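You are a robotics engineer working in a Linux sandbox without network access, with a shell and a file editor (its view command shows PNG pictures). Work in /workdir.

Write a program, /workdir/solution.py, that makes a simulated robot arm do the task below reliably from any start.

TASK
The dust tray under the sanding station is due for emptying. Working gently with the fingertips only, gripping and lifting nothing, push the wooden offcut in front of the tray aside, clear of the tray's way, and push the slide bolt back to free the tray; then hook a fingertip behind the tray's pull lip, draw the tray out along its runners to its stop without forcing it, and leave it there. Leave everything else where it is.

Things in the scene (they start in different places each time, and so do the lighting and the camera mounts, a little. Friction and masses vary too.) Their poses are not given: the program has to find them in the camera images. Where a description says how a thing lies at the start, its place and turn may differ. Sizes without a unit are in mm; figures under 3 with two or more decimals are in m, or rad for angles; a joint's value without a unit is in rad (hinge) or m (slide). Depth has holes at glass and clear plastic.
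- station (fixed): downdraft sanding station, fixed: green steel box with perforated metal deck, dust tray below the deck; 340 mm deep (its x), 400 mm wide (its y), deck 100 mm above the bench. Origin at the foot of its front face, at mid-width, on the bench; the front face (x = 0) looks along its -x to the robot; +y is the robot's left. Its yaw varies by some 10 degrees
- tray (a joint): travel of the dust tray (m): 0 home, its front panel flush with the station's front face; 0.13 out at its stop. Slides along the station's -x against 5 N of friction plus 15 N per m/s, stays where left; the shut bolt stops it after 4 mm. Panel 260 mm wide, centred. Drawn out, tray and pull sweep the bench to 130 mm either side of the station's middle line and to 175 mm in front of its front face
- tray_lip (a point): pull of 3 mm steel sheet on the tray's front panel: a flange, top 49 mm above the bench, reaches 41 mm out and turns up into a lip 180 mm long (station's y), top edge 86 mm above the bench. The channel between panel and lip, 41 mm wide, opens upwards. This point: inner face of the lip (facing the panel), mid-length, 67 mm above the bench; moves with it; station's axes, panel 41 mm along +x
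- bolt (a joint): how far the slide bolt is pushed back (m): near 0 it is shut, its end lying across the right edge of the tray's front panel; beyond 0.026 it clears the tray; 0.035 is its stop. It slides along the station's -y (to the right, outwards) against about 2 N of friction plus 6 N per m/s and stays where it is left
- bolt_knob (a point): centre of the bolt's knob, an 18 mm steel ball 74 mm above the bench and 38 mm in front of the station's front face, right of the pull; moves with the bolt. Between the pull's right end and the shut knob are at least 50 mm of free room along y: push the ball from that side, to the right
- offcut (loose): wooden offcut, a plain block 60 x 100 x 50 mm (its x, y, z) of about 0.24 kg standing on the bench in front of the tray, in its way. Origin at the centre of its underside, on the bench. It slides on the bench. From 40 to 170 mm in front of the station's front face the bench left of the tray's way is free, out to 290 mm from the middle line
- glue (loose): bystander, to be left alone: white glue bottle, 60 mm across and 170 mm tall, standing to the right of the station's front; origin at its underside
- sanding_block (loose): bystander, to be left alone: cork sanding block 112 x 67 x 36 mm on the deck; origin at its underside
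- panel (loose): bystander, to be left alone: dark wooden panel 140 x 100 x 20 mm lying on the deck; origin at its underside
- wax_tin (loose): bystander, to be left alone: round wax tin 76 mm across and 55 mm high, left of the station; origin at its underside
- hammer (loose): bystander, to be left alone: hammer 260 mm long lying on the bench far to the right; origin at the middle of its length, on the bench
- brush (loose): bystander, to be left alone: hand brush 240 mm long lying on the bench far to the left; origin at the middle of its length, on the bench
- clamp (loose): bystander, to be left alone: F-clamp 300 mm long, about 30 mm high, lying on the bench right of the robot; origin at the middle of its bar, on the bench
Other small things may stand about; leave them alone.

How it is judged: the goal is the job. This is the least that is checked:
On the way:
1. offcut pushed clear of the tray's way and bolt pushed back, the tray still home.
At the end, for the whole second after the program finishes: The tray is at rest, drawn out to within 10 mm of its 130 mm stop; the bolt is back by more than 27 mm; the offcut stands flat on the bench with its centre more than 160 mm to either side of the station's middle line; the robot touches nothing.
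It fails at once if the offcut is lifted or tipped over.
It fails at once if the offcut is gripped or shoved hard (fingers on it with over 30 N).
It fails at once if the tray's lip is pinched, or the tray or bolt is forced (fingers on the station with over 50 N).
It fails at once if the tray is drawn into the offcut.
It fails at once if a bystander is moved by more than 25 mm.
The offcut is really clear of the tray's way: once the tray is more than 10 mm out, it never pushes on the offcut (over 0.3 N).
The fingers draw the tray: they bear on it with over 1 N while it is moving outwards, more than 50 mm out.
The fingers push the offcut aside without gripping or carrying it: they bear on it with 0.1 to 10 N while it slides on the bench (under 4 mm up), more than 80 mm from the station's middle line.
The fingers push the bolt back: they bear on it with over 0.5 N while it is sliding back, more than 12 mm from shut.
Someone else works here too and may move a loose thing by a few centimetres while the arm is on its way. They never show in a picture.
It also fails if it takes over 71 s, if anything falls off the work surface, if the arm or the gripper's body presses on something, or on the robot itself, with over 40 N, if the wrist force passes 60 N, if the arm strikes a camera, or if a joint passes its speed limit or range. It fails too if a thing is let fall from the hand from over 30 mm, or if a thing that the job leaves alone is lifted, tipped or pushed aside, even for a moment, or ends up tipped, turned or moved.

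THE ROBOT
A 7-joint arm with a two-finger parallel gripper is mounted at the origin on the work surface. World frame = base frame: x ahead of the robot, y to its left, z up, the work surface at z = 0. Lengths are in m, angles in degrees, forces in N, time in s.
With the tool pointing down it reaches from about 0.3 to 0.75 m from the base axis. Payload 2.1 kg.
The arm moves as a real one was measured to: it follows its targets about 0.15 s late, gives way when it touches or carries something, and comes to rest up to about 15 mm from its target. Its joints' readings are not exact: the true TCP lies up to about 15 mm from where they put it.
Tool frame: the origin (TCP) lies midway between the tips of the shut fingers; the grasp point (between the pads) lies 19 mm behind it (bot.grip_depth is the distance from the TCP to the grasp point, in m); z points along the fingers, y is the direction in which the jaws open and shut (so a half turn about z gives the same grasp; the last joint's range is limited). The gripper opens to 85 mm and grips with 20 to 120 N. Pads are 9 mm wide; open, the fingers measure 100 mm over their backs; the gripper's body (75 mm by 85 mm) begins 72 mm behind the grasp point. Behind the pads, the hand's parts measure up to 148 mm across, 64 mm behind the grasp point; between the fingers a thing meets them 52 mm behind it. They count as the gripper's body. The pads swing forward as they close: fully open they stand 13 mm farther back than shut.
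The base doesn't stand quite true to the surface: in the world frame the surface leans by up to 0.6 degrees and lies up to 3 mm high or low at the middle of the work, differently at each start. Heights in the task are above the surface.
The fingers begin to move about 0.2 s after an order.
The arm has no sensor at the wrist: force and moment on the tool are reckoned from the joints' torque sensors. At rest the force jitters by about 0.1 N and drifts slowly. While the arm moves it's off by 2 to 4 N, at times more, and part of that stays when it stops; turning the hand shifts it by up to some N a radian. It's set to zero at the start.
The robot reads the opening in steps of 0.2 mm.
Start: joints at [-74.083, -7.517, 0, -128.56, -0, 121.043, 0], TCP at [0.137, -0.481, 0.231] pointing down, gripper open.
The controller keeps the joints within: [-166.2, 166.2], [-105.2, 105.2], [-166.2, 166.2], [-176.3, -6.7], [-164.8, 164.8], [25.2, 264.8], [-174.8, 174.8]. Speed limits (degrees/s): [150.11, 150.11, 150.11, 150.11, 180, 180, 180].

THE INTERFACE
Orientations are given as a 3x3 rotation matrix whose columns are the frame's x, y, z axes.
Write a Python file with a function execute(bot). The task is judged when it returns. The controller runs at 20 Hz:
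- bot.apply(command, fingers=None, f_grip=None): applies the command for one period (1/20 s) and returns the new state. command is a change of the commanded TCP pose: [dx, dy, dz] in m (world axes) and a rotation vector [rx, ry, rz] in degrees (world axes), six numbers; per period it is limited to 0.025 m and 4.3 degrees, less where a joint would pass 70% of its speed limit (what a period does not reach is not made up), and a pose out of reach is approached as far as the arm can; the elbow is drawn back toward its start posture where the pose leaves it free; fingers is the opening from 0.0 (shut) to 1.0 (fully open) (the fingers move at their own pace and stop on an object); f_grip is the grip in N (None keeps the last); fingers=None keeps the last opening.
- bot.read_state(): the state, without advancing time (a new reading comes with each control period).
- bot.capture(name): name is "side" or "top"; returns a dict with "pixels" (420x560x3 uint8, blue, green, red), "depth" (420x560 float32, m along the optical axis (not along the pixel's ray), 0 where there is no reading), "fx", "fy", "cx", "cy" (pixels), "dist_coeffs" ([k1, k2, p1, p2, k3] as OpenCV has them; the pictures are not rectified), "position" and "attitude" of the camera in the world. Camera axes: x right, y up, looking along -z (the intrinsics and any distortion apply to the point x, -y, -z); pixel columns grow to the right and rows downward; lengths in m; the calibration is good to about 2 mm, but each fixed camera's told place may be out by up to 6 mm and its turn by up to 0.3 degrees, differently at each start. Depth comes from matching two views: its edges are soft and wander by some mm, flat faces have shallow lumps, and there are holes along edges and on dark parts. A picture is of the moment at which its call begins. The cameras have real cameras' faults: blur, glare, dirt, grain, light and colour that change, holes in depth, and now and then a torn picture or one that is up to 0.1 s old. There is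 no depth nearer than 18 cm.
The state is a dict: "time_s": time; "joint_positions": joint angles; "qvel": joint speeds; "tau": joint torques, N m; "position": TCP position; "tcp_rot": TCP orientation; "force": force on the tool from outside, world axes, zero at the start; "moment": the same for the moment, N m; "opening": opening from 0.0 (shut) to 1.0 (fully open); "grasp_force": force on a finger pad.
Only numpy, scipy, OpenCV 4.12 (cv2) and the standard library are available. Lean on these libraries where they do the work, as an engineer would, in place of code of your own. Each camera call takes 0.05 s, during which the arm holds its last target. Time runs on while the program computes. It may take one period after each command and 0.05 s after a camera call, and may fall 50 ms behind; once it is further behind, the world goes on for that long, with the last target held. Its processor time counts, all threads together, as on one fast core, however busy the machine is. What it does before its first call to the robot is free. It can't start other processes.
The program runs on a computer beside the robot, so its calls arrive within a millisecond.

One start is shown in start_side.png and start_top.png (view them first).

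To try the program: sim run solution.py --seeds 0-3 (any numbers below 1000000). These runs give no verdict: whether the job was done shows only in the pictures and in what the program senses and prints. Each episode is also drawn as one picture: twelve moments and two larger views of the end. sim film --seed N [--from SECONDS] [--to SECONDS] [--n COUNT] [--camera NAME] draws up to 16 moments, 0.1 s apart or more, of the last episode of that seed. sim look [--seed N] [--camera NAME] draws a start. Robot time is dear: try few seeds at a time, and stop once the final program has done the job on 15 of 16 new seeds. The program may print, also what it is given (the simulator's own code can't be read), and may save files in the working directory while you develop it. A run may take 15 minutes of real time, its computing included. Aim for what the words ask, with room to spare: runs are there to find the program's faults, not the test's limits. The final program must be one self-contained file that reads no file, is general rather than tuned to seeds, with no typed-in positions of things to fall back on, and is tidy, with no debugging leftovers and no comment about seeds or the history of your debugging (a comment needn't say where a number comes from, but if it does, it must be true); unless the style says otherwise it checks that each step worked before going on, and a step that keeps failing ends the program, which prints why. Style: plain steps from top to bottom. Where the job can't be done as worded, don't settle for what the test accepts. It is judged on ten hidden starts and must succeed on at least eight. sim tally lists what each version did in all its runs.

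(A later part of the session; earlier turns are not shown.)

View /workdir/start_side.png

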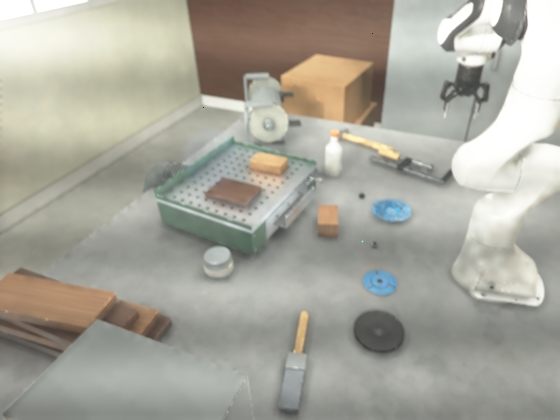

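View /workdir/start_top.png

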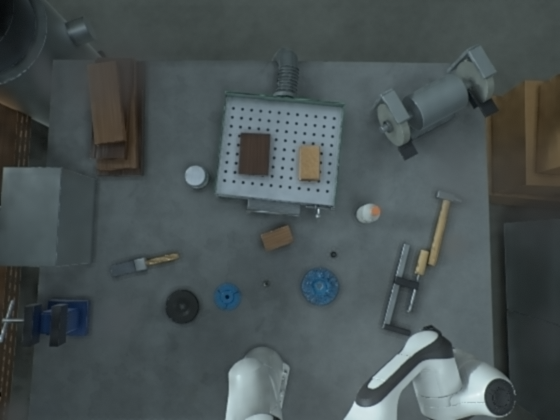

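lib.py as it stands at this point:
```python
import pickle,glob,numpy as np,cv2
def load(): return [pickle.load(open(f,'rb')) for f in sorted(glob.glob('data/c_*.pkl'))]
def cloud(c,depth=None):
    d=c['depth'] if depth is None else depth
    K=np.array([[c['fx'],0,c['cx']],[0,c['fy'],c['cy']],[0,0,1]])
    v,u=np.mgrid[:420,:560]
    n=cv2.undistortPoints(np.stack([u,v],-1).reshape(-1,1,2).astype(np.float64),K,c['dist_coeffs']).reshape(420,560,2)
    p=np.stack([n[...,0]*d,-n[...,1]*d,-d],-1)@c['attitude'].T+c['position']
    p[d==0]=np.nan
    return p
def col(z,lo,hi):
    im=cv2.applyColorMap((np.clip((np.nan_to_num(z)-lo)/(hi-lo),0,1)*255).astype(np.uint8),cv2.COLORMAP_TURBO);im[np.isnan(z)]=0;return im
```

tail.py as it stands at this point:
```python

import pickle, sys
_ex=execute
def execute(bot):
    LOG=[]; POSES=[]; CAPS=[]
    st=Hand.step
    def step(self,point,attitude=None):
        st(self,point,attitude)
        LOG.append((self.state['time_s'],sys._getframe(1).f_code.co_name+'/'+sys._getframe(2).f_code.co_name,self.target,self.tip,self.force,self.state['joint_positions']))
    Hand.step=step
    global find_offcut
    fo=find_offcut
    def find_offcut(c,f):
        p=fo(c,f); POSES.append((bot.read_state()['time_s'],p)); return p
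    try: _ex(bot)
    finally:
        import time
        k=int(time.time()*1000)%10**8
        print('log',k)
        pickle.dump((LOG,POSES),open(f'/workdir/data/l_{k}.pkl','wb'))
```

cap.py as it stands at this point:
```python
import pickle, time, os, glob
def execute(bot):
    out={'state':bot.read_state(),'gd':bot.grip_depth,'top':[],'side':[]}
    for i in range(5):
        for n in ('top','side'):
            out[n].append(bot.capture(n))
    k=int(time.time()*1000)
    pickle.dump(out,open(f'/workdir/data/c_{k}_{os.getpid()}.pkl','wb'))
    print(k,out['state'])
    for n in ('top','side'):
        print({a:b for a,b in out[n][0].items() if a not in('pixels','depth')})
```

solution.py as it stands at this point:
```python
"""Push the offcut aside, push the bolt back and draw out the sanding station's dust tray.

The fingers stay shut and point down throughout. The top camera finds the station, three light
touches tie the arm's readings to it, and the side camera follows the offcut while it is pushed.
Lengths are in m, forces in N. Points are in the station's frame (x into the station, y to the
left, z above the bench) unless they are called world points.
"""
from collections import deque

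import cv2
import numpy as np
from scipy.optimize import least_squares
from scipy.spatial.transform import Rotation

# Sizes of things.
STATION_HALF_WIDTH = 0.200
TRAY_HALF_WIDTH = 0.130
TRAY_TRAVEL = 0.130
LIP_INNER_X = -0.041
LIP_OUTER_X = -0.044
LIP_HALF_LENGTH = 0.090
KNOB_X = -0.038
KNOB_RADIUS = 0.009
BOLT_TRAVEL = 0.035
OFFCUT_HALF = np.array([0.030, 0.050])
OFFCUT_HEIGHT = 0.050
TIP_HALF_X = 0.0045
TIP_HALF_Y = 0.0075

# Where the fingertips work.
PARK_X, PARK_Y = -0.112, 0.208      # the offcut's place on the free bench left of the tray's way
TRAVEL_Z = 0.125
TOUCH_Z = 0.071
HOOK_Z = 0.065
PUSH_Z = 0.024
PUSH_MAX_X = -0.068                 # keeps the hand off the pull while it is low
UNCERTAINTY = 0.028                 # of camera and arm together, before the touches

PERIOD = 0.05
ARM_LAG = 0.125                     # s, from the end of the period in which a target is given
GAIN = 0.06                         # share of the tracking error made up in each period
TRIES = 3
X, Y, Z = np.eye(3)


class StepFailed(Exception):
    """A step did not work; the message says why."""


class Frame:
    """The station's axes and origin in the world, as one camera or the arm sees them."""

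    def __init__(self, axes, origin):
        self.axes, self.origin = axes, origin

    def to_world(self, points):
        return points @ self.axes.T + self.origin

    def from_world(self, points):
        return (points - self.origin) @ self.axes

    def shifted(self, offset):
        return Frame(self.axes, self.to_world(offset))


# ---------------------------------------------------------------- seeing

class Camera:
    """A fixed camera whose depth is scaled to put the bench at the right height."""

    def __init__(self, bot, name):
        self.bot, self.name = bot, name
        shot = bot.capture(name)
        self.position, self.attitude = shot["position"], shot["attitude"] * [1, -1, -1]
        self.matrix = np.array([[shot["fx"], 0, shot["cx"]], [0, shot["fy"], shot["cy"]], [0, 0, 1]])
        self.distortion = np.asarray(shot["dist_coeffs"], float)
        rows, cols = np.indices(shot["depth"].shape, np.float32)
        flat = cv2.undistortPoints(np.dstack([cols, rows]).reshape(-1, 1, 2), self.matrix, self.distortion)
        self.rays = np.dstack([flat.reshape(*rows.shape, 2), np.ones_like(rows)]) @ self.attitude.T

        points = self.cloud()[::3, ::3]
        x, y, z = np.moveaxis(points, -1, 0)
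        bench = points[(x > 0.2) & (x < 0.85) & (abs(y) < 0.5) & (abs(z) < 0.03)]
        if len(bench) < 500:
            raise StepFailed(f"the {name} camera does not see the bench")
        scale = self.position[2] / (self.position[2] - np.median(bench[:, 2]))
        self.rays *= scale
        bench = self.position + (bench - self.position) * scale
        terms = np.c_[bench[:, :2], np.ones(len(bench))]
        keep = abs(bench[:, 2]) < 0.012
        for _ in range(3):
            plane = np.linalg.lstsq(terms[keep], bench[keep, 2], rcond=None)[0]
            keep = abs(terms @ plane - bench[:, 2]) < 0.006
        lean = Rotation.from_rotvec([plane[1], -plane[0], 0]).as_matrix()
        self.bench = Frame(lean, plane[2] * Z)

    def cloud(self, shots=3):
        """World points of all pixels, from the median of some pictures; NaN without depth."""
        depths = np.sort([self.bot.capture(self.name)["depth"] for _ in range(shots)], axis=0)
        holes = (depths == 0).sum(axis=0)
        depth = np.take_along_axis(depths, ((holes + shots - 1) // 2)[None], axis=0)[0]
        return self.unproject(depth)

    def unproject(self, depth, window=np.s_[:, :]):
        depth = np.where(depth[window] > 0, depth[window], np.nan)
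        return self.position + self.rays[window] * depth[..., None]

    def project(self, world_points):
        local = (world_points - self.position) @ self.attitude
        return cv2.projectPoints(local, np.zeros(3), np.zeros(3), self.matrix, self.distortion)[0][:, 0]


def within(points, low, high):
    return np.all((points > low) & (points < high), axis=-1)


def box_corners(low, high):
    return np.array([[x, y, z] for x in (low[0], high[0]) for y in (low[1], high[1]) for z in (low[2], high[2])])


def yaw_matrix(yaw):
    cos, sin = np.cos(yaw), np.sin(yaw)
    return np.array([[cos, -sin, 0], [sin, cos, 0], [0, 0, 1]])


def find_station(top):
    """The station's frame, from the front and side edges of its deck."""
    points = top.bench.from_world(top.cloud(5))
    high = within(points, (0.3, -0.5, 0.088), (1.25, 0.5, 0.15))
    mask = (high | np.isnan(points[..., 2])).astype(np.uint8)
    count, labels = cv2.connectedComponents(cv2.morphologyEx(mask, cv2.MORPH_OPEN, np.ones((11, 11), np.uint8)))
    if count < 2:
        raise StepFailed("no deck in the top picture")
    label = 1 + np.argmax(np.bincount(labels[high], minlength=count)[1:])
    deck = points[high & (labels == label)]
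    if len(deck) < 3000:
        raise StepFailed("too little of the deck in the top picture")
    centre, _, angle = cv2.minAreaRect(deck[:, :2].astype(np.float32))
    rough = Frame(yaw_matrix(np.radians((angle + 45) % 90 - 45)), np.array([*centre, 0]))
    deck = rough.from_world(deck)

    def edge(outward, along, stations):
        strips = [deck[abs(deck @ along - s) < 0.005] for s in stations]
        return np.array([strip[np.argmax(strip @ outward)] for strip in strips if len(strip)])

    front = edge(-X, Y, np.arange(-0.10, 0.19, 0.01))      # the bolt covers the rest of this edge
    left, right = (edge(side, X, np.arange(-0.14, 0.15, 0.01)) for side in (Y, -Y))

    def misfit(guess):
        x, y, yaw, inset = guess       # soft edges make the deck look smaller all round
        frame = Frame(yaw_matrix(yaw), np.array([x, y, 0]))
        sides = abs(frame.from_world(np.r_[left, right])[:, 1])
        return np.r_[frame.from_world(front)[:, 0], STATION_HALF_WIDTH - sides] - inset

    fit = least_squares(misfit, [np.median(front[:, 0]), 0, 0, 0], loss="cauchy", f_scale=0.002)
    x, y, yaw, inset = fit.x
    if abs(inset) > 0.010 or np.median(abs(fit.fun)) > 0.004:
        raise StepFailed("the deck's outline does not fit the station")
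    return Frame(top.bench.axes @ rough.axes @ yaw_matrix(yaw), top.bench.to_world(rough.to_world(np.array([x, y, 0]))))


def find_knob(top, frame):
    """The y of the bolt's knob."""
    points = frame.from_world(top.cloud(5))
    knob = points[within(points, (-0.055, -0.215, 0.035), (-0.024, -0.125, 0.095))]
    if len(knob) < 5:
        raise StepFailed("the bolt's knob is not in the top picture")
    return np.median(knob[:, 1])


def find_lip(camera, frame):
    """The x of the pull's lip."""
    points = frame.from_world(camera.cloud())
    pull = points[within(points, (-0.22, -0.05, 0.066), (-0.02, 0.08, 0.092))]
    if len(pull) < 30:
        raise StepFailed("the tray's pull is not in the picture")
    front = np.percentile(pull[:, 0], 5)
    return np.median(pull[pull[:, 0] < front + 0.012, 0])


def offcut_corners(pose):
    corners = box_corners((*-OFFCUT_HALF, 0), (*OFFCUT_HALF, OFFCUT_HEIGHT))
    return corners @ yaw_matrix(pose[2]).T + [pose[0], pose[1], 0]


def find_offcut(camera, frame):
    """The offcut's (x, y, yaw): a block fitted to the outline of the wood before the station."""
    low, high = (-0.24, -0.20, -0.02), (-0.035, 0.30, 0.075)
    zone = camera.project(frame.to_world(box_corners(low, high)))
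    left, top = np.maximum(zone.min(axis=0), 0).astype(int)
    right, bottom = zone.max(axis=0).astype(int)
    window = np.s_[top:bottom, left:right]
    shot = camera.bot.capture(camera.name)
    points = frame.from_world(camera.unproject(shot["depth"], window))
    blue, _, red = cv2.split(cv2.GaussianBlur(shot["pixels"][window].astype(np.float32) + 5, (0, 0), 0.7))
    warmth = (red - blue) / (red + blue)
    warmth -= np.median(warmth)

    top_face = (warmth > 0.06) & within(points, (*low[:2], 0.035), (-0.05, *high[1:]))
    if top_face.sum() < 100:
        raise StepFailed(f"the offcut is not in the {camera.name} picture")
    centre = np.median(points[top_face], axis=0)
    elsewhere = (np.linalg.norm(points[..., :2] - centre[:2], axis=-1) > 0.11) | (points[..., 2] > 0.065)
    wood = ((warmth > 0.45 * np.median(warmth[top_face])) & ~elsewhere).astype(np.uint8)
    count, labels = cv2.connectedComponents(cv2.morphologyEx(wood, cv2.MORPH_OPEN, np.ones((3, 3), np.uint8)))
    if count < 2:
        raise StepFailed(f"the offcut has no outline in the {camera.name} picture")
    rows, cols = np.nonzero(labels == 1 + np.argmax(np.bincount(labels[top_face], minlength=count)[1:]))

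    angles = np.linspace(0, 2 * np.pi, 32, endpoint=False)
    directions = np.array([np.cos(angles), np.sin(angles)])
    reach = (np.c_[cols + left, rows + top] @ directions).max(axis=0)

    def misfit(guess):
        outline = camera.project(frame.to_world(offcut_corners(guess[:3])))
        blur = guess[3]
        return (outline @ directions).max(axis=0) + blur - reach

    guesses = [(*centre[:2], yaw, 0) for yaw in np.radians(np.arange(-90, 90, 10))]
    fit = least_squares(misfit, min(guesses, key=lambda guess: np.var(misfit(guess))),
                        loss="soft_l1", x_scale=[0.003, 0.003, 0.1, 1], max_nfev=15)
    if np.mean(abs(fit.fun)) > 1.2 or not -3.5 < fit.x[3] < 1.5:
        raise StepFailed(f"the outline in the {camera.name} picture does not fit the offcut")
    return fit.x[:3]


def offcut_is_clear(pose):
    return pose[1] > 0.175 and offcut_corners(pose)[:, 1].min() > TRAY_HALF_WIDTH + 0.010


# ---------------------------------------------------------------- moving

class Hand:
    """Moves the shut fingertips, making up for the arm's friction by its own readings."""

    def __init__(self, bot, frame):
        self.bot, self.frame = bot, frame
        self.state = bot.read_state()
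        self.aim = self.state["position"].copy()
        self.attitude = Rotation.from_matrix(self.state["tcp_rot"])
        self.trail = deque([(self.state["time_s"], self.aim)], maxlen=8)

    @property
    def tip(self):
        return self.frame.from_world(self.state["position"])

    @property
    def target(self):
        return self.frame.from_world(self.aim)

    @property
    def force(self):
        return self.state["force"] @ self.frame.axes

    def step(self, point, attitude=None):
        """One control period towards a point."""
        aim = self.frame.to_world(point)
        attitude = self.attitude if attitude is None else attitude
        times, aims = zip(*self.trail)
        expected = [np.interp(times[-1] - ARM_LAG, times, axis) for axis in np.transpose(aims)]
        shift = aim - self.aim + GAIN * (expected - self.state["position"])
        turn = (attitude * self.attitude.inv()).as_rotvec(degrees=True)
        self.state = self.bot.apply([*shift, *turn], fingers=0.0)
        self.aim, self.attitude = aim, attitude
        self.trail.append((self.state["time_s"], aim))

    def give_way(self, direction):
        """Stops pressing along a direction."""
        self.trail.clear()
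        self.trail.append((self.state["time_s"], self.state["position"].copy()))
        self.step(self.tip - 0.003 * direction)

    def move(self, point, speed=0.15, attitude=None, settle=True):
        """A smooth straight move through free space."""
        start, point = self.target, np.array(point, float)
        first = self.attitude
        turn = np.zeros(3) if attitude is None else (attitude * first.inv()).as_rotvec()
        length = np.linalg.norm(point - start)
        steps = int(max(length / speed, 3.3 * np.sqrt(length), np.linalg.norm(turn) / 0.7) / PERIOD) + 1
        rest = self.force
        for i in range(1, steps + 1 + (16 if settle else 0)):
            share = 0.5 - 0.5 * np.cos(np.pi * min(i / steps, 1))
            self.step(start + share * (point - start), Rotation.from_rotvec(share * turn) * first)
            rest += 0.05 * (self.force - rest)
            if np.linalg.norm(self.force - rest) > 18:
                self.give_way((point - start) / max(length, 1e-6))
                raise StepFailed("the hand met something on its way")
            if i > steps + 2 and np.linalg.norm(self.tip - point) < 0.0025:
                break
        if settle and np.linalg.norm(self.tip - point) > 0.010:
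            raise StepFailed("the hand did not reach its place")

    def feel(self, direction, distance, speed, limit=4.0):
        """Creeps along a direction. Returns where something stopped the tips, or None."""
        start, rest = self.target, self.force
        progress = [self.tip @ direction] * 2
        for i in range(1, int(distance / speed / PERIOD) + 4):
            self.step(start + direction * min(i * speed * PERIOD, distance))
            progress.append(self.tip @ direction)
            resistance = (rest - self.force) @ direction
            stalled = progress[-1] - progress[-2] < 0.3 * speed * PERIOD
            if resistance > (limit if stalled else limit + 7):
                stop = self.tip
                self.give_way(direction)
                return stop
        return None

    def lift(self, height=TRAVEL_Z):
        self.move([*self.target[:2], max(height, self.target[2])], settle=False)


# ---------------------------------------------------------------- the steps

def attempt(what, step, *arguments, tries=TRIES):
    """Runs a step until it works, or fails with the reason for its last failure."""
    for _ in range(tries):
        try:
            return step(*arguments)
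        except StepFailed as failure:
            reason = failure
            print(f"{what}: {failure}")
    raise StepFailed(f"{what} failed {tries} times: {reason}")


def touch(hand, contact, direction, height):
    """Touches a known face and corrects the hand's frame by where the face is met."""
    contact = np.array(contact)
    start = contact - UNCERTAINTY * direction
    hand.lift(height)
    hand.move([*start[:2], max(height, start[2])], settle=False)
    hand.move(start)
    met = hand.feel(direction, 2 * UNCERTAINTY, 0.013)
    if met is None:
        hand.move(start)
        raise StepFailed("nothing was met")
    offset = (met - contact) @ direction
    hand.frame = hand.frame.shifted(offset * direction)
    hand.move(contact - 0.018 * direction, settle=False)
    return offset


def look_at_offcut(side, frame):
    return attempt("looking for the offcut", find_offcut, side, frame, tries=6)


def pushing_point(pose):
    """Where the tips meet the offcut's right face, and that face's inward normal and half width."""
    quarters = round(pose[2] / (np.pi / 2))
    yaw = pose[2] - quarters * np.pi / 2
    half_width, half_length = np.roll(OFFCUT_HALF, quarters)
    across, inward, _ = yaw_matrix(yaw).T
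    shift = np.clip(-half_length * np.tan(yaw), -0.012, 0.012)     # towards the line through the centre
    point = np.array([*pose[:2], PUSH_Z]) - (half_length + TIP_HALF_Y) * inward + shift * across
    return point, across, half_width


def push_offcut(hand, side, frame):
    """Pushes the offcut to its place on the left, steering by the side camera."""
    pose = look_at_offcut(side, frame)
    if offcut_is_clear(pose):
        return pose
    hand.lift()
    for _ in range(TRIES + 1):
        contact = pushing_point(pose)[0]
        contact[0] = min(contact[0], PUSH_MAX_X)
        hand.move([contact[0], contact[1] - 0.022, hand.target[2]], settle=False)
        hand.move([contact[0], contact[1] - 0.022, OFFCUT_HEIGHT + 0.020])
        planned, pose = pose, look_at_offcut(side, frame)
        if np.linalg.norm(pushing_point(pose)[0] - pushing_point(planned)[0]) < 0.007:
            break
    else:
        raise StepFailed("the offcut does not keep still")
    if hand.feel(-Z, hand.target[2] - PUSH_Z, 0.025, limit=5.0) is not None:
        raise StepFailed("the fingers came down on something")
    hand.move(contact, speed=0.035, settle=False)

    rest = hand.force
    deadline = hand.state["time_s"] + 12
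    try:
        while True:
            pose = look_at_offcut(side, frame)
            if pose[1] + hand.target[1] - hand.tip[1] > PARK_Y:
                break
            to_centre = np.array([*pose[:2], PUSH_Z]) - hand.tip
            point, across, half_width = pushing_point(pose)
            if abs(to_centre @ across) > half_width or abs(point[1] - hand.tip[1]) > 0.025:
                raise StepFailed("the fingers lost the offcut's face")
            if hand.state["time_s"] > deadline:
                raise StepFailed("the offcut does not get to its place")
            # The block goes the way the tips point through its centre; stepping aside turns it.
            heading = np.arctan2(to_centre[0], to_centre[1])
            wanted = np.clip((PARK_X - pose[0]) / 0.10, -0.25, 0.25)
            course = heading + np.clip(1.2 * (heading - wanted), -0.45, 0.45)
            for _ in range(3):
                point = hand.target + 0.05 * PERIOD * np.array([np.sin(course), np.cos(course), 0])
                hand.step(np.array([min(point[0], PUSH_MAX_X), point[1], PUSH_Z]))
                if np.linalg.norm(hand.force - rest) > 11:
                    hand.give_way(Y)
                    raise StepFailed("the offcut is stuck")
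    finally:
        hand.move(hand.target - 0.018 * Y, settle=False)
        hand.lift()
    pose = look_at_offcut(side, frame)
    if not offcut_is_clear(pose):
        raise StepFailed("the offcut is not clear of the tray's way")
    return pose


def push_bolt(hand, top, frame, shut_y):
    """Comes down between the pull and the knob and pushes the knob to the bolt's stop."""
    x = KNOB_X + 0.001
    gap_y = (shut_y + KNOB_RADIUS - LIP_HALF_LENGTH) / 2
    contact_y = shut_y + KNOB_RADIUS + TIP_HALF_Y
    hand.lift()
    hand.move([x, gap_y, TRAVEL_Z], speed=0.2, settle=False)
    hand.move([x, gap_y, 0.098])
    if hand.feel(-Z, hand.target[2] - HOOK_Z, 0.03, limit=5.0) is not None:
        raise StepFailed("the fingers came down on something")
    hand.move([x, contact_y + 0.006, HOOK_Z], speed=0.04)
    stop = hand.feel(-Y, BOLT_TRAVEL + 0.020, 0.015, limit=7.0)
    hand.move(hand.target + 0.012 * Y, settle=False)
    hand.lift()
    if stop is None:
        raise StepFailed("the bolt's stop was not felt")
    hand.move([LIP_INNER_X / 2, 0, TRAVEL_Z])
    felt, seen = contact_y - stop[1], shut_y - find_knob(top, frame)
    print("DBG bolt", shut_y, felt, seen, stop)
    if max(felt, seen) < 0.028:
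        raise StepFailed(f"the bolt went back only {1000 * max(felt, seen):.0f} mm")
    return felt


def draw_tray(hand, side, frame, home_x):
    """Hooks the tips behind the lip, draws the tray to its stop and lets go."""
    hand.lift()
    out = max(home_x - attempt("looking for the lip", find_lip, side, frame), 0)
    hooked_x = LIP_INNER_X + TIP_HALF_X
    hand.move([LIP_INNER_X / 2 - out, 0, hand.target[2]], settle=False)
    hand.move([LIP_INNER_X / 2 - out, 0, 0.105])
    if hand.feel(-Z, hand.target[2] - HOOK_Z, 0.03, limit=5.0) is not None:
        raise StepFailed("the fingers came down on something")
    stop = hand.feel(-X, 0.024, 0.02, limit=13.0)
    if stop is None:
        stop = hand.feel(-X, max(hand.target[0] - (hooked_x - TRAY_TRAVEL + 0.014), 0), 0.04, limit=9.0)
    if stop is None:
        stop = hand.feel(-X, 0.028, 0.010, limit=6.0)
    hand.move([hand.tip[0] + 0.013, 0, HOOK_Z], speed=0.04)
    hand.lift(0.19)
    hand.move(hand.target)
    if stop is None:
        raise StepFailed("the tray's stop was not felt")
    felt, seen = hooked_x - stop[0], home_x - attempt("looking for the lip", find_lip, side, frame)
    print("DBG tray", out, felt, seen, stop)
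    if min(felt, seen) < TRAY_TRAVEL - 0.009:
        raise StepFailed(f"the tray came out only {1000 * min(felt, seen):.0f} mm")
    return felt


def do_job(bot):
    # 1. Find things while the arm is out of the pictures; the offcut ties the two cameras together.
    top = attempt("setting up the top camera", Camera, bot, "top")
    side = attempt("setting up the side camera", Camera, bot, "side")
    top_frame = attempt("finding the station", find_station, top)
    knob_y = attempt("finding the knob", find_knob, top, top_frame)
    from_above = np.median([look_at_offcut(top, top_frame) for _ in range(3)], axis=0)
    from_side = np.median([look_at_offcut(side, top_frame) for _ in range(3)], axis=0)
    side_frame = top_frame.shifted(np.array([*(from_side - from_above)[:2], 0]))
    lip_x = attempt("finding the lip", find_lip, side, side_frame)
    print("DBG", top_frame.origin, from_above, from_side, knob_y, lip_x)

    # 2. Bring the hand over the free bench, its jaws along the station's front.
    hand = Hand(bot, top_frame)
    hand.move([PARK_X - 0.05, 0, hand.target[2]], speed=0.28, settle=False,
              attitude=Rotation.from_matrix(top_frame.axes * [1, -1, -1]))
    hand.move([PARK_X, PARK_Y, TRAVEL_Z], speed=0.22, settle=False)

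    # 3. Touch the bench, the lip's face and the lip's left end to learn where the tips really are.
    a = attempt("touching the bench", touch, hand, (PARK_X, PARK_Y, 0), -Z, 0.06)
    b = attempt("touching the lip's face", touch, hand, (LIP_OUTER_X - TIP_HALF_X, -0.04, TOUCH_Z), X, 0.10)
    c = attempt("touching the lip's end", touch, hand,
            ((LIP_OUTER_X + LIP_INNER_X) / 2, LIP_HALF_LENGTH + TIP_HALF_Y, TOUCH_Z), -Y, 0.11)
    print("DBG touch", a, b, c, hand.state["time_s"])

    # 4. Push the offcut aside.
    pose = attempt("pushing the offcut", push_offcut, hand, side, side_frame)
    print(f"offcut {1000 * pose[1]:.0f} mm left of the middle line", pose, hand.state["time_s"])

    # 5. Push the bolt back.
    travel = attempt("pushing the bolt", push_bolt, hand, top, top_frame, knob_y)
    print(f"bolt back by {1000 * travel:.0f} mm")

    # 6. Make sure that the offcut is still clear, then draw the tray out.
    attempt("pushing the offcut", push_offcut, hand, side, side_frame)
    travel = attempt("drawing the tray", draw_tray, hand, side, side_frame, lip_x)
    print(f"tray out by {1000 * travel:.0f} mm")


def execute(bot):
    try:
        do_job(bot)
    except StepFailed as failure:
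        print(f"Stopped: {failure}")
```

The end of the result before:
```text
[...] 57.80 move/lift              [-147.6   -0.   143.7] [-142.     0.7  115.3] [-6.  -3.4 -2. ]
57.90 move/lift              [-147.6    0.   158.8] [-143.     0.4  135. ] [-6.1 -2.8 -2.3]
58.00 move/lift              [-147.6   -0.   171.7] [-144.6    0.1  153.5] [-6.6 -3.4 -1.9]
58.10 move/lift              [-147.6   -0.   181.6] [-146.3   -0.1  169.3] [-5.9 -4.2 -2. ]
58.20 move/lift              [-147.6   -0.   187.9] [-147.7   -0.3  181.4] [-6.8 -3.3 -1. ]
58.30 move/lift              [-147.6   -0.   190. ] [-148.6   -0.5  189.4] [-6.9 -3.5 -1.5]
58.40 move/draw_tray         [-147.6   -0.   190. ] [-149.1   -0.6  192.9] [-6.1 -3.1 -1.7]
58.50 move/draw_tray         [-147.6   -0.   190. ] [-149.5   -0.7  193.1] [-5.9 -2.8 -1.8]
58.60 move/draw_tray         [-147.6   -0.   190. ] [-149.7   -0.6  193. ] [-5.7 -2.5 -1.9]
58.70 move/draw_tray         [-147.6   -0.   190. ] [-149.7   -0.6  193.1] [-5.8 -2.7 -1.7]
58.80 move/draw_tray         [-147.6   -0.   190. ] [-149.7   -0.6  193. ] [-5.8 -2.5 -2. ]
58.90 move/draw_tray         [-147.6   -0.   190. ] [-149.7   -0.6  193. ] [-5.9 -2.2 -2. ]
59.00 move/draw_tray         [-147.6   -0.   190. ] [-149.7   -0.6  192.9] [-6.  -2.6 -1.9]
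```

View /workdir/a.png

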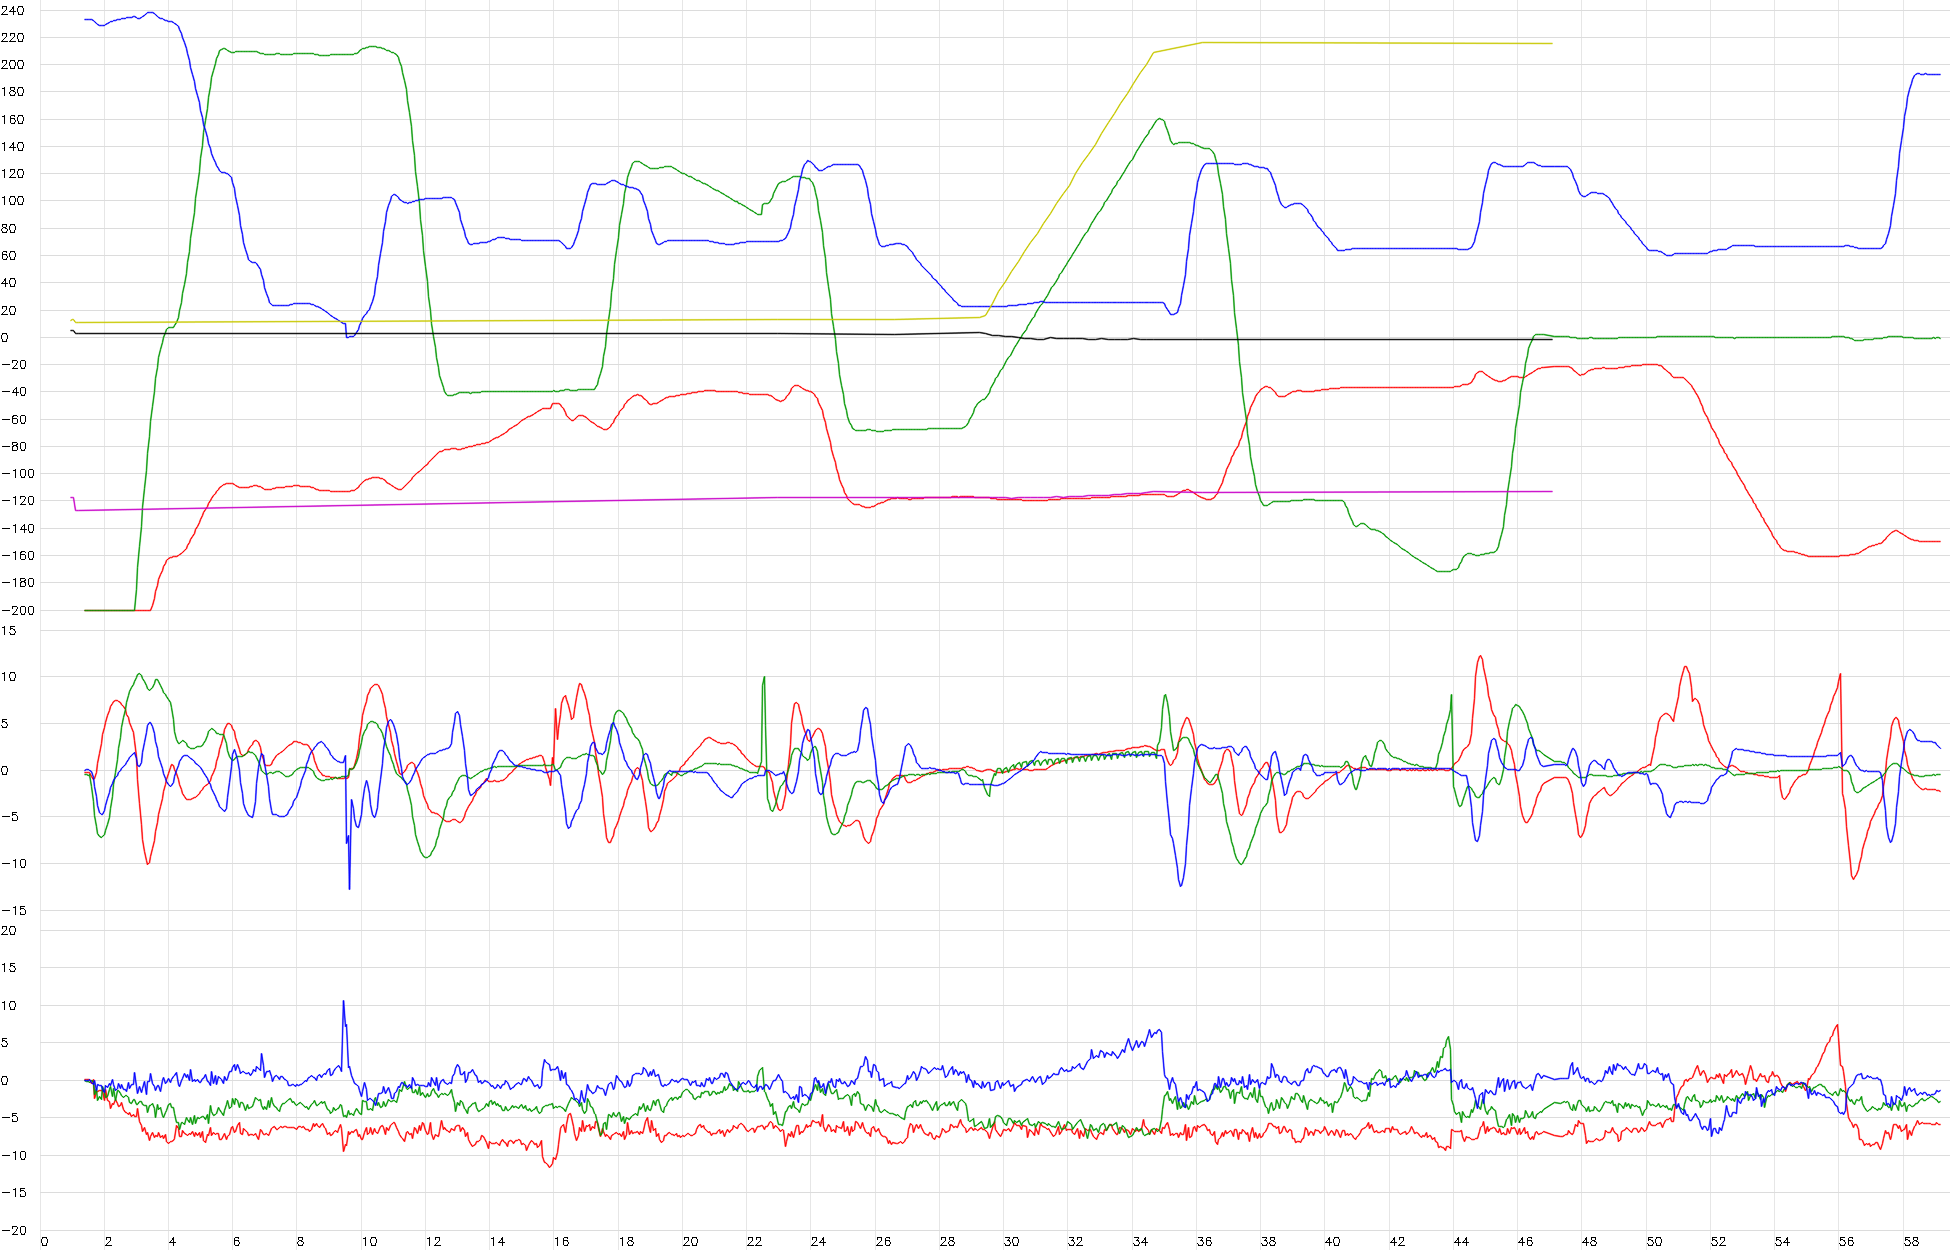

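```bash
cd /workdir; python3 - <<'E'
s=open('solution.py').read()
def rep(a,b):
    global s
    assert s.count(a)==1,a
    s=s.replace(a,b)
rep("TIP_HALF_X = 0.0045\n","TIP_HALF_X = 0.007                  # at the height where the lip's edge meets the fingers\n")
rep("KNOB_X = -0.038\n","KNOB_X = -0.038\nKNOB_Z = 0.074\n")
rep("UNCERTAINTY = 0.028 ","UNCERTAINTY = 0.026 ")
rep('''    return np.median(knob[:, 1])
''','''    # Soft depth smears so small a thing along the line of sight; its known height undoes that.
    eye = frame.from_world(top.position)
    return np.median(eye[1] + (knob[:, 1] - eye[1]) * (eye[2] - KNOB_Z) / (eye[2] - knob[:, 2]))
''')
rep('''    def step(self, point, attitude=None):
        """One control period towards a point."""''','''    def step(self, point, attitude=None, slack=0.0):
        """One control period towards a point, putting up with a height error of up to slack."""''')
rep('''        shift = aim - self.aim + GAIN * (expected - self.state["position"])
''','''        error = expected - self.state["position"]
        error[2] -= np.clip(error[2], -slack, slack)
        shift = aim - self.aim + GAIN * error
''')
rep("TRIES = 3\n","SLACK = 0.004                       # in height, so that the tips do not drag up or down on what they push\nTRIES = 3\n")
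rep('''            if i > steps + 2 and np.linalg.norm(self.tip - point) < 0.0025:
''','''            if i > steps + 1 and np.all(abs(self.tip - point) < (0.003, 0.003, 0.004)):
''')
rep("def feel(self, direction, distance, speed, limit=4.0):","def feel(self, direction, distance, speed, limit=5.0):")
rep('''        for i in range(1, int(distance / speed / PERIOD) + 4):
            self.step(start + direction * min(i * speed * PERIOD, distance))
''','''        for i in range(1, int(distance / speed / PERIOD) + 2):
            self.step(start + direction * min(i * speed * PERIOD, distance), slack=0 if direction[2] else SLACK)
''')
rep("progress = [self.tip @ direction] * 2","progress = [self.tip @ direction] * 2")
rep("stalled = progress[-1] - progress[-2] < 0.3 * speed * PERIOD","stalled = progress[-1] - progress[-3] < 0.6 * speed * PERIOD")
rep('''        self.move([*self.target[:2], max(height, self.target[2])], settle=False)''','''        if self.target[2] < height - 0.001:
            self.move([*self.target[:2], height], settle=False)''')
a=s.index("def touch("); b=s.index("def pushing_point")
s=s[:a]+'''def look_at_offcut(camera, frame):
    return attempt("looking for the offcut", find_offcut, camera, frame, tries=6)


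def tie_cameras(top, side, top_frame):
    """The station's frame for the side camera: the one in which both see the offcut in one place."""
    from_above, from_side = (np.median([look_at_offcut(camera, top_frame)[:2] for _ in range(3)], axis=0)
                             for camera in (top, side))
    if np.linalg.norm(from_side - from_above) > 0.028:
        raise StepFailed("the cameras disagree about the offcut's place")
    return top_frame.shifted(np.array([*(from_side - from_above), 0]))


def touch(hand, contact, direction, speed):
    """Touches a known face and corrects the hand's frame by where the face is met."""
    start = np.array(contact) - UNCERTAINTY * direction
    hand.move(start)
    met = hand.feel(direction, 2 * UNCERTAINTY + 0.008, speed)
    if met is None:
        raise StepFailed("nothing was met")
    hand.frame = hand.frame.shifted((met - contact) @ direction * direction)
    print("DBG touch", ((met - contact) * 1000).round(1), round(hand.state["time_s"], 1))


def lower(hand, height):
    if hand.feel(-Z, hand.target[2] - height, 0.028) is not None:
        hand.lift()
        raise StepFailed("the fingers came down on something")


'''+s[b:]
a=s.index("def push_offcut("); b=s.index("def execute(")
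s=s[:a]+'''def steer_offcut(hand, side, frame):
    """With the tips on the offcut's right face, pushes it to its place, watching it all the way."""
    rest = hand.force
    deadline = hand.state["time_s"] + 12
    while True:
        pose = look_at_offcut(side, frame)
        if pose[1] + hand.target[1] - hand.tip[1] > PARK_Y - 0.005:
            return
        to_centre = np.array([*pose[:2], PUSH_Z]) - hand.tip
        contact, across, half_width = pushing_point(pose)
        if abs(to_centre @ across) > half_width or abs(contact[1] - hand.tip[1]) > 0.025:
            raise StepFailed("the fingers lost the offcut's face")
        if hand.state["time_s"] > deadline:
            raise StepFailed("the offcut does not get to its place")
        # The block goes along the line from the tips through its centre; stepping aside turns that line.
        heading = np.arctan2(to_centre[0], to_centre[1])
        wanted = np.clip((PARK_X - pose[0]) / 0.10, -0.25, 0.25)
        course = heading + np.clip(1.2 * (heading - wanted), -0.45, 0.45)
        for _ in range(3):
            x, y, _ = hand.target + 0.06 * PERIOD * np.array([np.sin(course), np.cos(course), 0])
            hand.step(np.array([min(x, PUSH_MAX_X), y, PUSH_Z]), slack=SLACK)
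            if np.linalg.norm(hand.force - rest) > 11:
                hand.give_way(Y)
                raise StepFailed("the offcut is stuck")


def push_offcut(hand, side, frame):
    """Pushes the offcut out of the tray's way, unless it is clear already. Returns its pose."""
    hand.lift()
    pose = look_at_offcut(side, frame)
    if offcut_is_clear(pose):
        return pose
    # Hover beside it and look again, in case someone has moved it meanwhile.
    for _ in range(TRIES):
        contact = pushing_point(pose)[0]
        x, y = min(contact[0], PUSH_MAX_X), contact[1] - 0.022
        hand.move([x, y, TRAVEL_Z], speed=0.2, settle=False)
        hand.move([x, y, OFFCUT_HEIGHT + 0.018])
        pose = look_at_offcut(side, frame)
        if np.linalg.norm(pushing_point(pose)[0] - contact) < 0.007:
            break
        hand.lift()
    else:
        raise StepFailed("the offcut does not keep still")
    lower(hand, PUSH_Z)
    try:
        hand.move([x, contact[1], PUSH_Z], speed=0.035, settle=False)
        steer_offcut(hand, side, frame)
    finally:
        hand.move(hand.target - 0.018 * Y + 0.005 * Z, settle=False)
        hand.lift()
    pose = look_at_offcut(side, frame)
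    if not offcut_is_clear(pose):
        raise StepFailed("the offcut is not clear of the tray's way")
    return pose


def push_bolt(hand, top, frame, shut_y):
    """Comes down between the pull and the knob and pushes the knob to its stop. Returns its travel."""
    gap_y = (shut_y + KNOB_RADIUS - LIP_HALF_LENGTH) / 2
    contact_y = shut_y + KNOB_RADIUS + TIP_HALF_Y
    hand.lift()
    hand.move([KNOB_X, gap_y, TRAVEL_Z], speed=0.25, settle=False)
    hand.move([KNOB_X, gap_y, 0.098])
    lower(hand, HOOK_Z)
    stop = hand.feel(-Y, gap_y - contact_y + BOLT_TRAVEL + 0.025, 0.02, limit=8.0)
    hand.move([KNOB_X - 0.010, hand.target[1] + 0.014, HOOK_Z], settle=False)
    hand.lift()
    if stop is None:
        raise StepFailed("the bolt's stop was not felt")
    hand.move([LIP_INNER_X / 2, 0, TRAVEL_Z], speed=0.2, settle=False)
    felt, seen = contact_y - stop[1], shut_y - attempt("looking for the knob", find_knob, top, frame)
    print("DBG bolt", round(shut_y * 1e3, 1), round(felt * 1e3, 1), round(seen * 1e3, 1), (stop * 1e3).round(1))
    travel = (felt + seen) / 2
    if travel < 0.027:
        raise StepFailed(f"the bolt went back only {1000 * travel:.0f} mm")
    return travel


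def draw_tray(hand, side, frame, home_x):
    """Hooks the tips behind the lip, draws the tray to its stop and lets go. Returns its travel."""
    hand.lift()
    channel_x = LIP_INNER_X / 2 + min(attempt("looking for the lip", find_lip, side, frame) - home_x, 0)
    if abs(channel_x - hand.target[0]) > 0.005:
        hand.move([channel_x, 0, hand.target[2]], settle=False)
    hand.move([channel_x, 0, 0.102])
    lower(hand, HOOK_Z)
    # Take up the lip slowly, draw the tray most of the way, then creep up to the stop.
    end_x = LIP_INNER_X + TIP_HALF_X - TRAY_TRAVEL
    stop = hand.feel(-X, 0.030, 0.025, limit=14.0)
    if stop is None:
        stop = hand.feel(-X, max(hand.target[0] - end_x - 0.008, 0), 0.045, limit=9.0)
    if stop is None:
        stop = hand.feel(-X, 0.028, 0.012)
    hand.move([hand.tip[0] + 0.008, 0, HOOK_Z])
    hand.lift(0.17)
    if stop is None:
        raise StepFailed("the tray's stop was not felt")
    felt = TRAY_TRAVEL + end_x - stop[0]
    seen = home_x - attempt("looking for the lip", find_lip, side, frame)
    print("DBG tray", round(felt * 1e3, 1), round(seen * 1e3, 1), (stop * 1e3).round(1))
    if min(felt, seen) < TRAY_TRAVEL - 0.010:
        raise StepFailed(f"the tray came out only {1000 * min(felt, seen):.0f} mm")
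    return (felt + seen) / 2


def do_job(bot):
    # 1. Find things while the arm is out of the pictures.
    top = attempt("setting up the top camera", Camera, bot, "top")
    side = attempt("setting up the side camera", Camera, bot, "side")
    top_frame = attempt("finding the station", find_station, top)
    side_frame = attempt("tying the cameras together", tie_cameras, top, side, top_frame)
    knob_y = attempt("finding the knob", find_knob, top, top_frame)
    lip_x = attempt("finding the lip", find_lip, side, side_frame)
    print("DBG", top_frame.origin.round(3), round(lip_x, 4))

    # 2. Bring the hand over the free bench, its jaws along the station's front.
    hand = Hand(bot, top_frame)
    hand.move([PARK_X - 0.05, -0.05, hand.target[2]], speed=0.33, settle=False,
              attitude=Rotation.from_matrix(top_frame.axes * [1, -1, -1]))
    hand.move([PARK_X, PARK_Y, 0.10], speed=0.25, settle=False)

    # 3. Touch the bench, the lip's face and the lip's left end to learn where the tips really are.
    attempt("touching the bench", touch, hand, (PARK_X, PARK_Y, 0), -Z, 0.014)
    hand.lift(0.08)
    face_x = LIP_OUTER_X - TIP_HALF_X
    attempt("touching the lip's face", touch, hand, (face_x, 0.055, TOUCH_Z), X, 0.018)
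    end_y = LIP_HALF_LENGTH + TIP_HALF_Y
    hand.move([face_x - 0.020, 0.055, TOUCH_Z], settle=False)
    hand.move([face_x - 0.012, end_y + UNCERTAINTY, TOUCH_Z], settle=False)
    attempt("touching the lip's end", touch, hand, ((LIP_OUTER_X + LIP_INNER_X) / 2, end_y, TOUCH_Z), -Y, 0.018)
    hand.move(hand.target + 0.014 * Y - 0.008 * X, settle=False)

    # 4. Push the offcut aside.
    pose = attempt("pushing the offcut", push_offcut, hand, side, side_frame)
    print(f"offcut {1000 * pose[1]:.0f} mm left of the middle line", pose.round(3), round(hand.state["time_s"], 1))

    # 5. Push the bolt back.
    travel = attempt("pushing the bolt", push_bolt, hand, top, top_frame, knob_y)
    print(f"bolt back by {1000 * travel:.0f} mm")

    # 6. Make sure that the offcut is still clear, then draw the tray out.
    attempt("pushing the offcut", push_offcut, hand, side, side_frame)
    travel = attempt("drawing the tray", draw_tray, hand, side, side_frame, lip_x, tries=2)
    print(f"tray out by {1000 * travel:.0f} mm")


'''+s[b:]
open('solution.py','w').write(s)
t=open('tail.py').read().replace("attitude=None):","attitude=None,slack=0.):").replace("st(self,point,attitude)","st(self,point,attitude,slack)")
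open('tail.py','w').write(t)
E
sed -i '/print/d;$d' cap.py; python3 - <<'E'
open('/workdir/cap.py','w').write('''import pickle, time, os
def execute(bot):
    out={n:[bot.capture(n) for i in range(5)] for n in ('top','side')}
    pickle.dump(out,open(f'/workdir/data/c_{int(time.time()*1000)}_{os.getpid()}.pkl','wb'))
''')
E
sim run cap.py --seeds 100-123 | grep -c ran
cat > off.py <<'E'
from lib import *
import solution as S, time
np.set_printoptions(precision=1,suppress=True,linewidth=200)
class B:
    def __init__(s,d): s.d=d; s.i=0
    def capture(s,n): s.i+=1; return s.d[n][s.i%5]
ls=S.least_squares
def LS(*a,**k):
    global last
    last=ls(*a,**k); return last
S.least_squares=LS
for n,d in enumerate(load()):
  try:
    b=B(d); top=S.Camera(b,'top'); side=S.Camera(b,'side')
    f=S.find_station(top); 
    print(n,f.origin[:2]*1e3,np.degrees(np.arctan2(f.axes[1,0],f.axes[0,0])).round(1),(last.x[3]*1e3).round(1),(np.median(abs(last.fun))*1e3).round(1),'knob',round(S.find_knob(top,f)*1e3,1),end=' ')
    sf=S.tie_cameras(top,side,f); print('tie',f.from_world(sf.origin)[:2]*1e3,'lip',round(S.find_lip(side,sf)*1e3,1),end=' ')
    for c,ff in ((top,f),(side,sf)):
        o=[]
        for i in range(5):
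            try: p=S.find_offcut(c,ff); o.append([*(p*[1e3,1e3,57.3]),last.x[3],np.mean(abs(last.fun))*10])
            except S.StepFailed as e: print(e,last.x,np.mean(abs(last.fun)))
        print(np.mean(o,0),np.std(o,0)[:3].max().round(1),end=' ')
    print()
  except S.StepFailed as e: print(n,'FAIL',e)
E
OMP_NUM_THREADS=1 python3 off.py
```

```text
24
0 [681.2  42.5] 6.3 2.9 1.7 knob -152.1 tie [1.4 2.4] lip -43.7 [-121.5  -34.    10.7   -1.4    5. ] 0.3 [-121.5  -33.5   11.5   -1.5    3.2] 0.2 
1 [664.   55.5] -7.4 0.9 1.3 knob -159.8 tie [0.5 7. ] lip -42.1 [-119.8  -41.8   -9.7   -0.8    5.1] 0.7 [-119.8  -41.9  -12.2   -1.2    2.6] 0.0 
2 [611.5  -4.9] -8.5 1.6 1.5 knob -158.8 tie [-9.2 -1.6] lip -42.4 [-116.8   11.5    6.9   -0.9    6.1] 1.8 [-116.9   11.5    2.7   -1.3    3.1] 0.1 
3 [705.1  -5. ] -4.6 4.6 1.3 knob -161.7 tie [  4.9 -12.3] lip -42.3 [-121.6   -4.7  -18.6   -0.8    5.4] 2.2 [-121.3   -4.6  -21.    -1.1    3.4] 0.2 
4 [590.3   2.5] -3.9 4.0 1.2 knob -151.2 tie [3.4 0.1] lip -43.3 [-125.3  -14.2  -26.8   -0.7    5.6] 0.2 [-125.4  -14.1  -27.7   -0.8    3.3] 0.2 
5 [539.4  65.1] -1.8 1.7 1.2 knob -158.6 tie [4.5 1.5] lip -46.0 [-124.4   18.1    9.6   -1.1    4.9] 0.5 [-124.7   18.1   10.1   -1.3    4.1] 0.4 
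6 [623.7 -78.6] -7.1 2.8 1.7 knob -151.0 tie [3.9 2.8] lip -40.4 [-126.1   38.5   21.    -1.1    5.2] 0.2 [-125.6   38.7   21.5   -1.4    3.7] 0.8 
7 [702.8 -42.7] -4.3 1.6 1.5 knob -153.0 tie [5.4 4.3] lip -41.9 [-115.5  -61.    13.9   -1.5    5.1] 0.3 [-115.6  -60.7   17.3   -1.6    2.8] 0.0 
8 [661.5 -84.8] 1.6 2.5 1.3 knob -151.9 tie [ 1.  -1.7] lip -44.8 [-116.7   41.9   26.4   -1.1    6.6] 0.1 [-116.7   41.9   28.3   -1.3    2.8] 0.0 
9 [595.   33.3] -3.3 2.6 1.1 knob -157.2 tie [ -2.4 -10.7] lip -41.3 [-125.4   44.    28.2   -1.2    5.7] 0.1 [-125.5   44.    28.5   -1.1    3.8] 0.2 
10 [606.5  -2.2] 6.2 3.2 1.5 knob -154.8 tie [ 4.  14.6] lip -37.3 [-125.2  -52.1    6.7   -0.7    5.2] 1.9 [-124.9  -51.9    4.6   -1.4    3.5] 0.3 
11 [628.7  61.4] 7.2 3.7 1.4 knob -147.8 tie [-4.4 -2.8] lip -43.4 [-115.6   28.   -13.1   -1.5    5. ] 0.3 [-115.3   27.8  -13.5   -1.6    3.2] 0.5 
12 [611.3  -1.8] -0.8 4.3 1.1 knob -157.4 tie [-10.9 -14. ] lip -40.0 [-130.2   39.6    7.6   -0.8    4.9] 0.1 [-130.1   39.5    6.5   -1.     3.4] 0.1 
13 [657.4 -30.2] -1.0 4.8 1.0 knob -153.5 tie [7.4 0.8] lip -44.3 [-132.6  -22.9   -9.1   -1.     5.5] 0.0 [-132.6  -22.8  -11.9   -1.3    3.2] 0.1 
14 [615.7   0.5] -6.4 2.6 1.2 knob -153.2 tie [2.1 0.5] lip -42.9 [-119.5   25.5    8.6   -1.     4.5] 1.1 [-119.5   25.1    8.1   -1.1    3.3] 1.0 
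15 [574.  -62.5] 4.4 2.5 1.4 knob -154.5 tie [ 1.1 13.9] lip -44.5 [-134.1  -10.6  -18.7   -1.2    5.2] 0.3 [-134.3  -10.4  -21.2   -1.5    3.2] 0.1 
16 [676.5 -75.6] -2.3 4.0 1.3 knob -152.1 tie [6.8 7.1] lip -37.3 [-131.2   -2.3   -2.8   -1.1    4.6] 0.0 [-131.2   -2.5   -3.5   -1.4    2.9] 0.3 
17 [570.2  64.6] -3.1 1.7 1.4 knob -158.3 tie [ 2.  15.7] lip -49.3 [-134.1  -46.8    1.1   -1.1    4.2] 0.3 [-134.2  -46.8    2.6   -1.5    2.7] 0.0 
18 [615.2  58.7] -0.7 4.9 0.9 knob -155.6 18 FAIL the cameras disagree about the offcut's place
19 [619.2 -67.3] 5.8 3.9 1.7 knob -151.7 tie [9.2 0.3] lip -39.5 [-123.3    8.2  -14.6   -1.1    4.9] 0.1 [-123.3    8.2  -15.9   -1.4    2.8] 0.0 
20 [692.9   0.1] -8.6 3.0 1.3 knob -151.8 tie [  1.  -14.5] lip -47.2 [-125.1   34.7   -7.6   -1.5    4.7] 0.4 [-125.3   35.   -11.8   -1.4    2.8] 0.4 
21 [640.3 -25.2] 1.8 1.9 1.2 knob -155.6 tie [ 0.5 -8.2] lip -42.4 [-115.7   -0.1  -24.1   -1.1    6.1] 2.6 [-116.     0.3  -25.7   -1.6    2.9] 0.5 
22 [662.  -74.4] 5.3 2.0 1.5 knob -149.0 tie [ 4.8 -7.8] lip -44.5 [-132.    13.1  -14.    -1.1    5.1] 0.4 [-132.2   13.4  -18.3   -1.5    3.5] 0.5 
23 [709.6  47.2] 2.7 3.0 1.5 knob -154.0 tie [7.3 6. ] lip -42.8 [-132.    -0.6   -5.7   -1.     5.5] 0.1 [-132.    -0.4   -6.4   -1.1    3.5] 0.3 
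24 [558.5  33.7] -2.6 1.8 1.1 knob -154.1 tie [ 0.9 -3.4] lip -45.3 [-132.6   22.3  -16.7   -1.1    5.3] 0.9 [-132.7   22.3  -17.8   -1.6    3. ] 0.3 
25 [550.1  44.3] 8.0 1.1 1.1 knob -153.5 tie [  6.  -11.1] lip -44.6 [-126.5  -24.3  -12.4   -0.6    4.4] 0.2 [-126.7  -24.3  -12.4   -1.1    3.7] 0.5 
26 [581.8  40.1] -4.8 2.3 0.9 knob -152.8 tie [ 5.2 -3.6] lip -42.1 [-134.    19.4   -2.2   -1.     3.7] 0.0 [-134.    19.4   -3.2   -1.4    2.9] 0.0 
27 [590.   -3.7] -6.8 2.4 1.7 knob -157.9 tie [-5.5  9.4] lip -39.9 [-131.4   -0.4    8.2   -0.7    6.3] 0.1 [-131.2   -0.7    2.4   -1.4    2.9] 0.4 
28 [696.9 -53.5] 2.8 4.2 1.3 knob -150.7 tie [ 2.2 15.1] lip -44.2 [-122.5    4.    25.4   -1.2    5.8] 0.4 [-122.5    3.8   29.8   -1.5    3.9] 0.0 
29 [555.5  27.9] 1.4 3.0 1.0 knob -152.7 tie [11.1 11.3] lip -38.8 [-118.8   -7.4  -15.9   -1.1    5. ] 1.8 [-118.6   -7.6  -16.2   -1.4    4.8] 1.3 
30 [652.   85.5] -4.7 2.8 1.6 knob -154.7 tie [ 10.9 -10. ] lip -44.0 [-132.2   35.2   18.4   -1.3    5. ] 0.1 [-132.2   35.2   17.9   -1.3    3.1] 0.0 
31 [590.3   8. ] -5.1 1.6 1.1 knob -154.2 tie [ -0.5 -14.3] lip -42.3 [-117.5   48.    21.    -0.7    5.3] 0.2 [-117.4   47.9   18.7   -1.1    4.1] 0.6
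```

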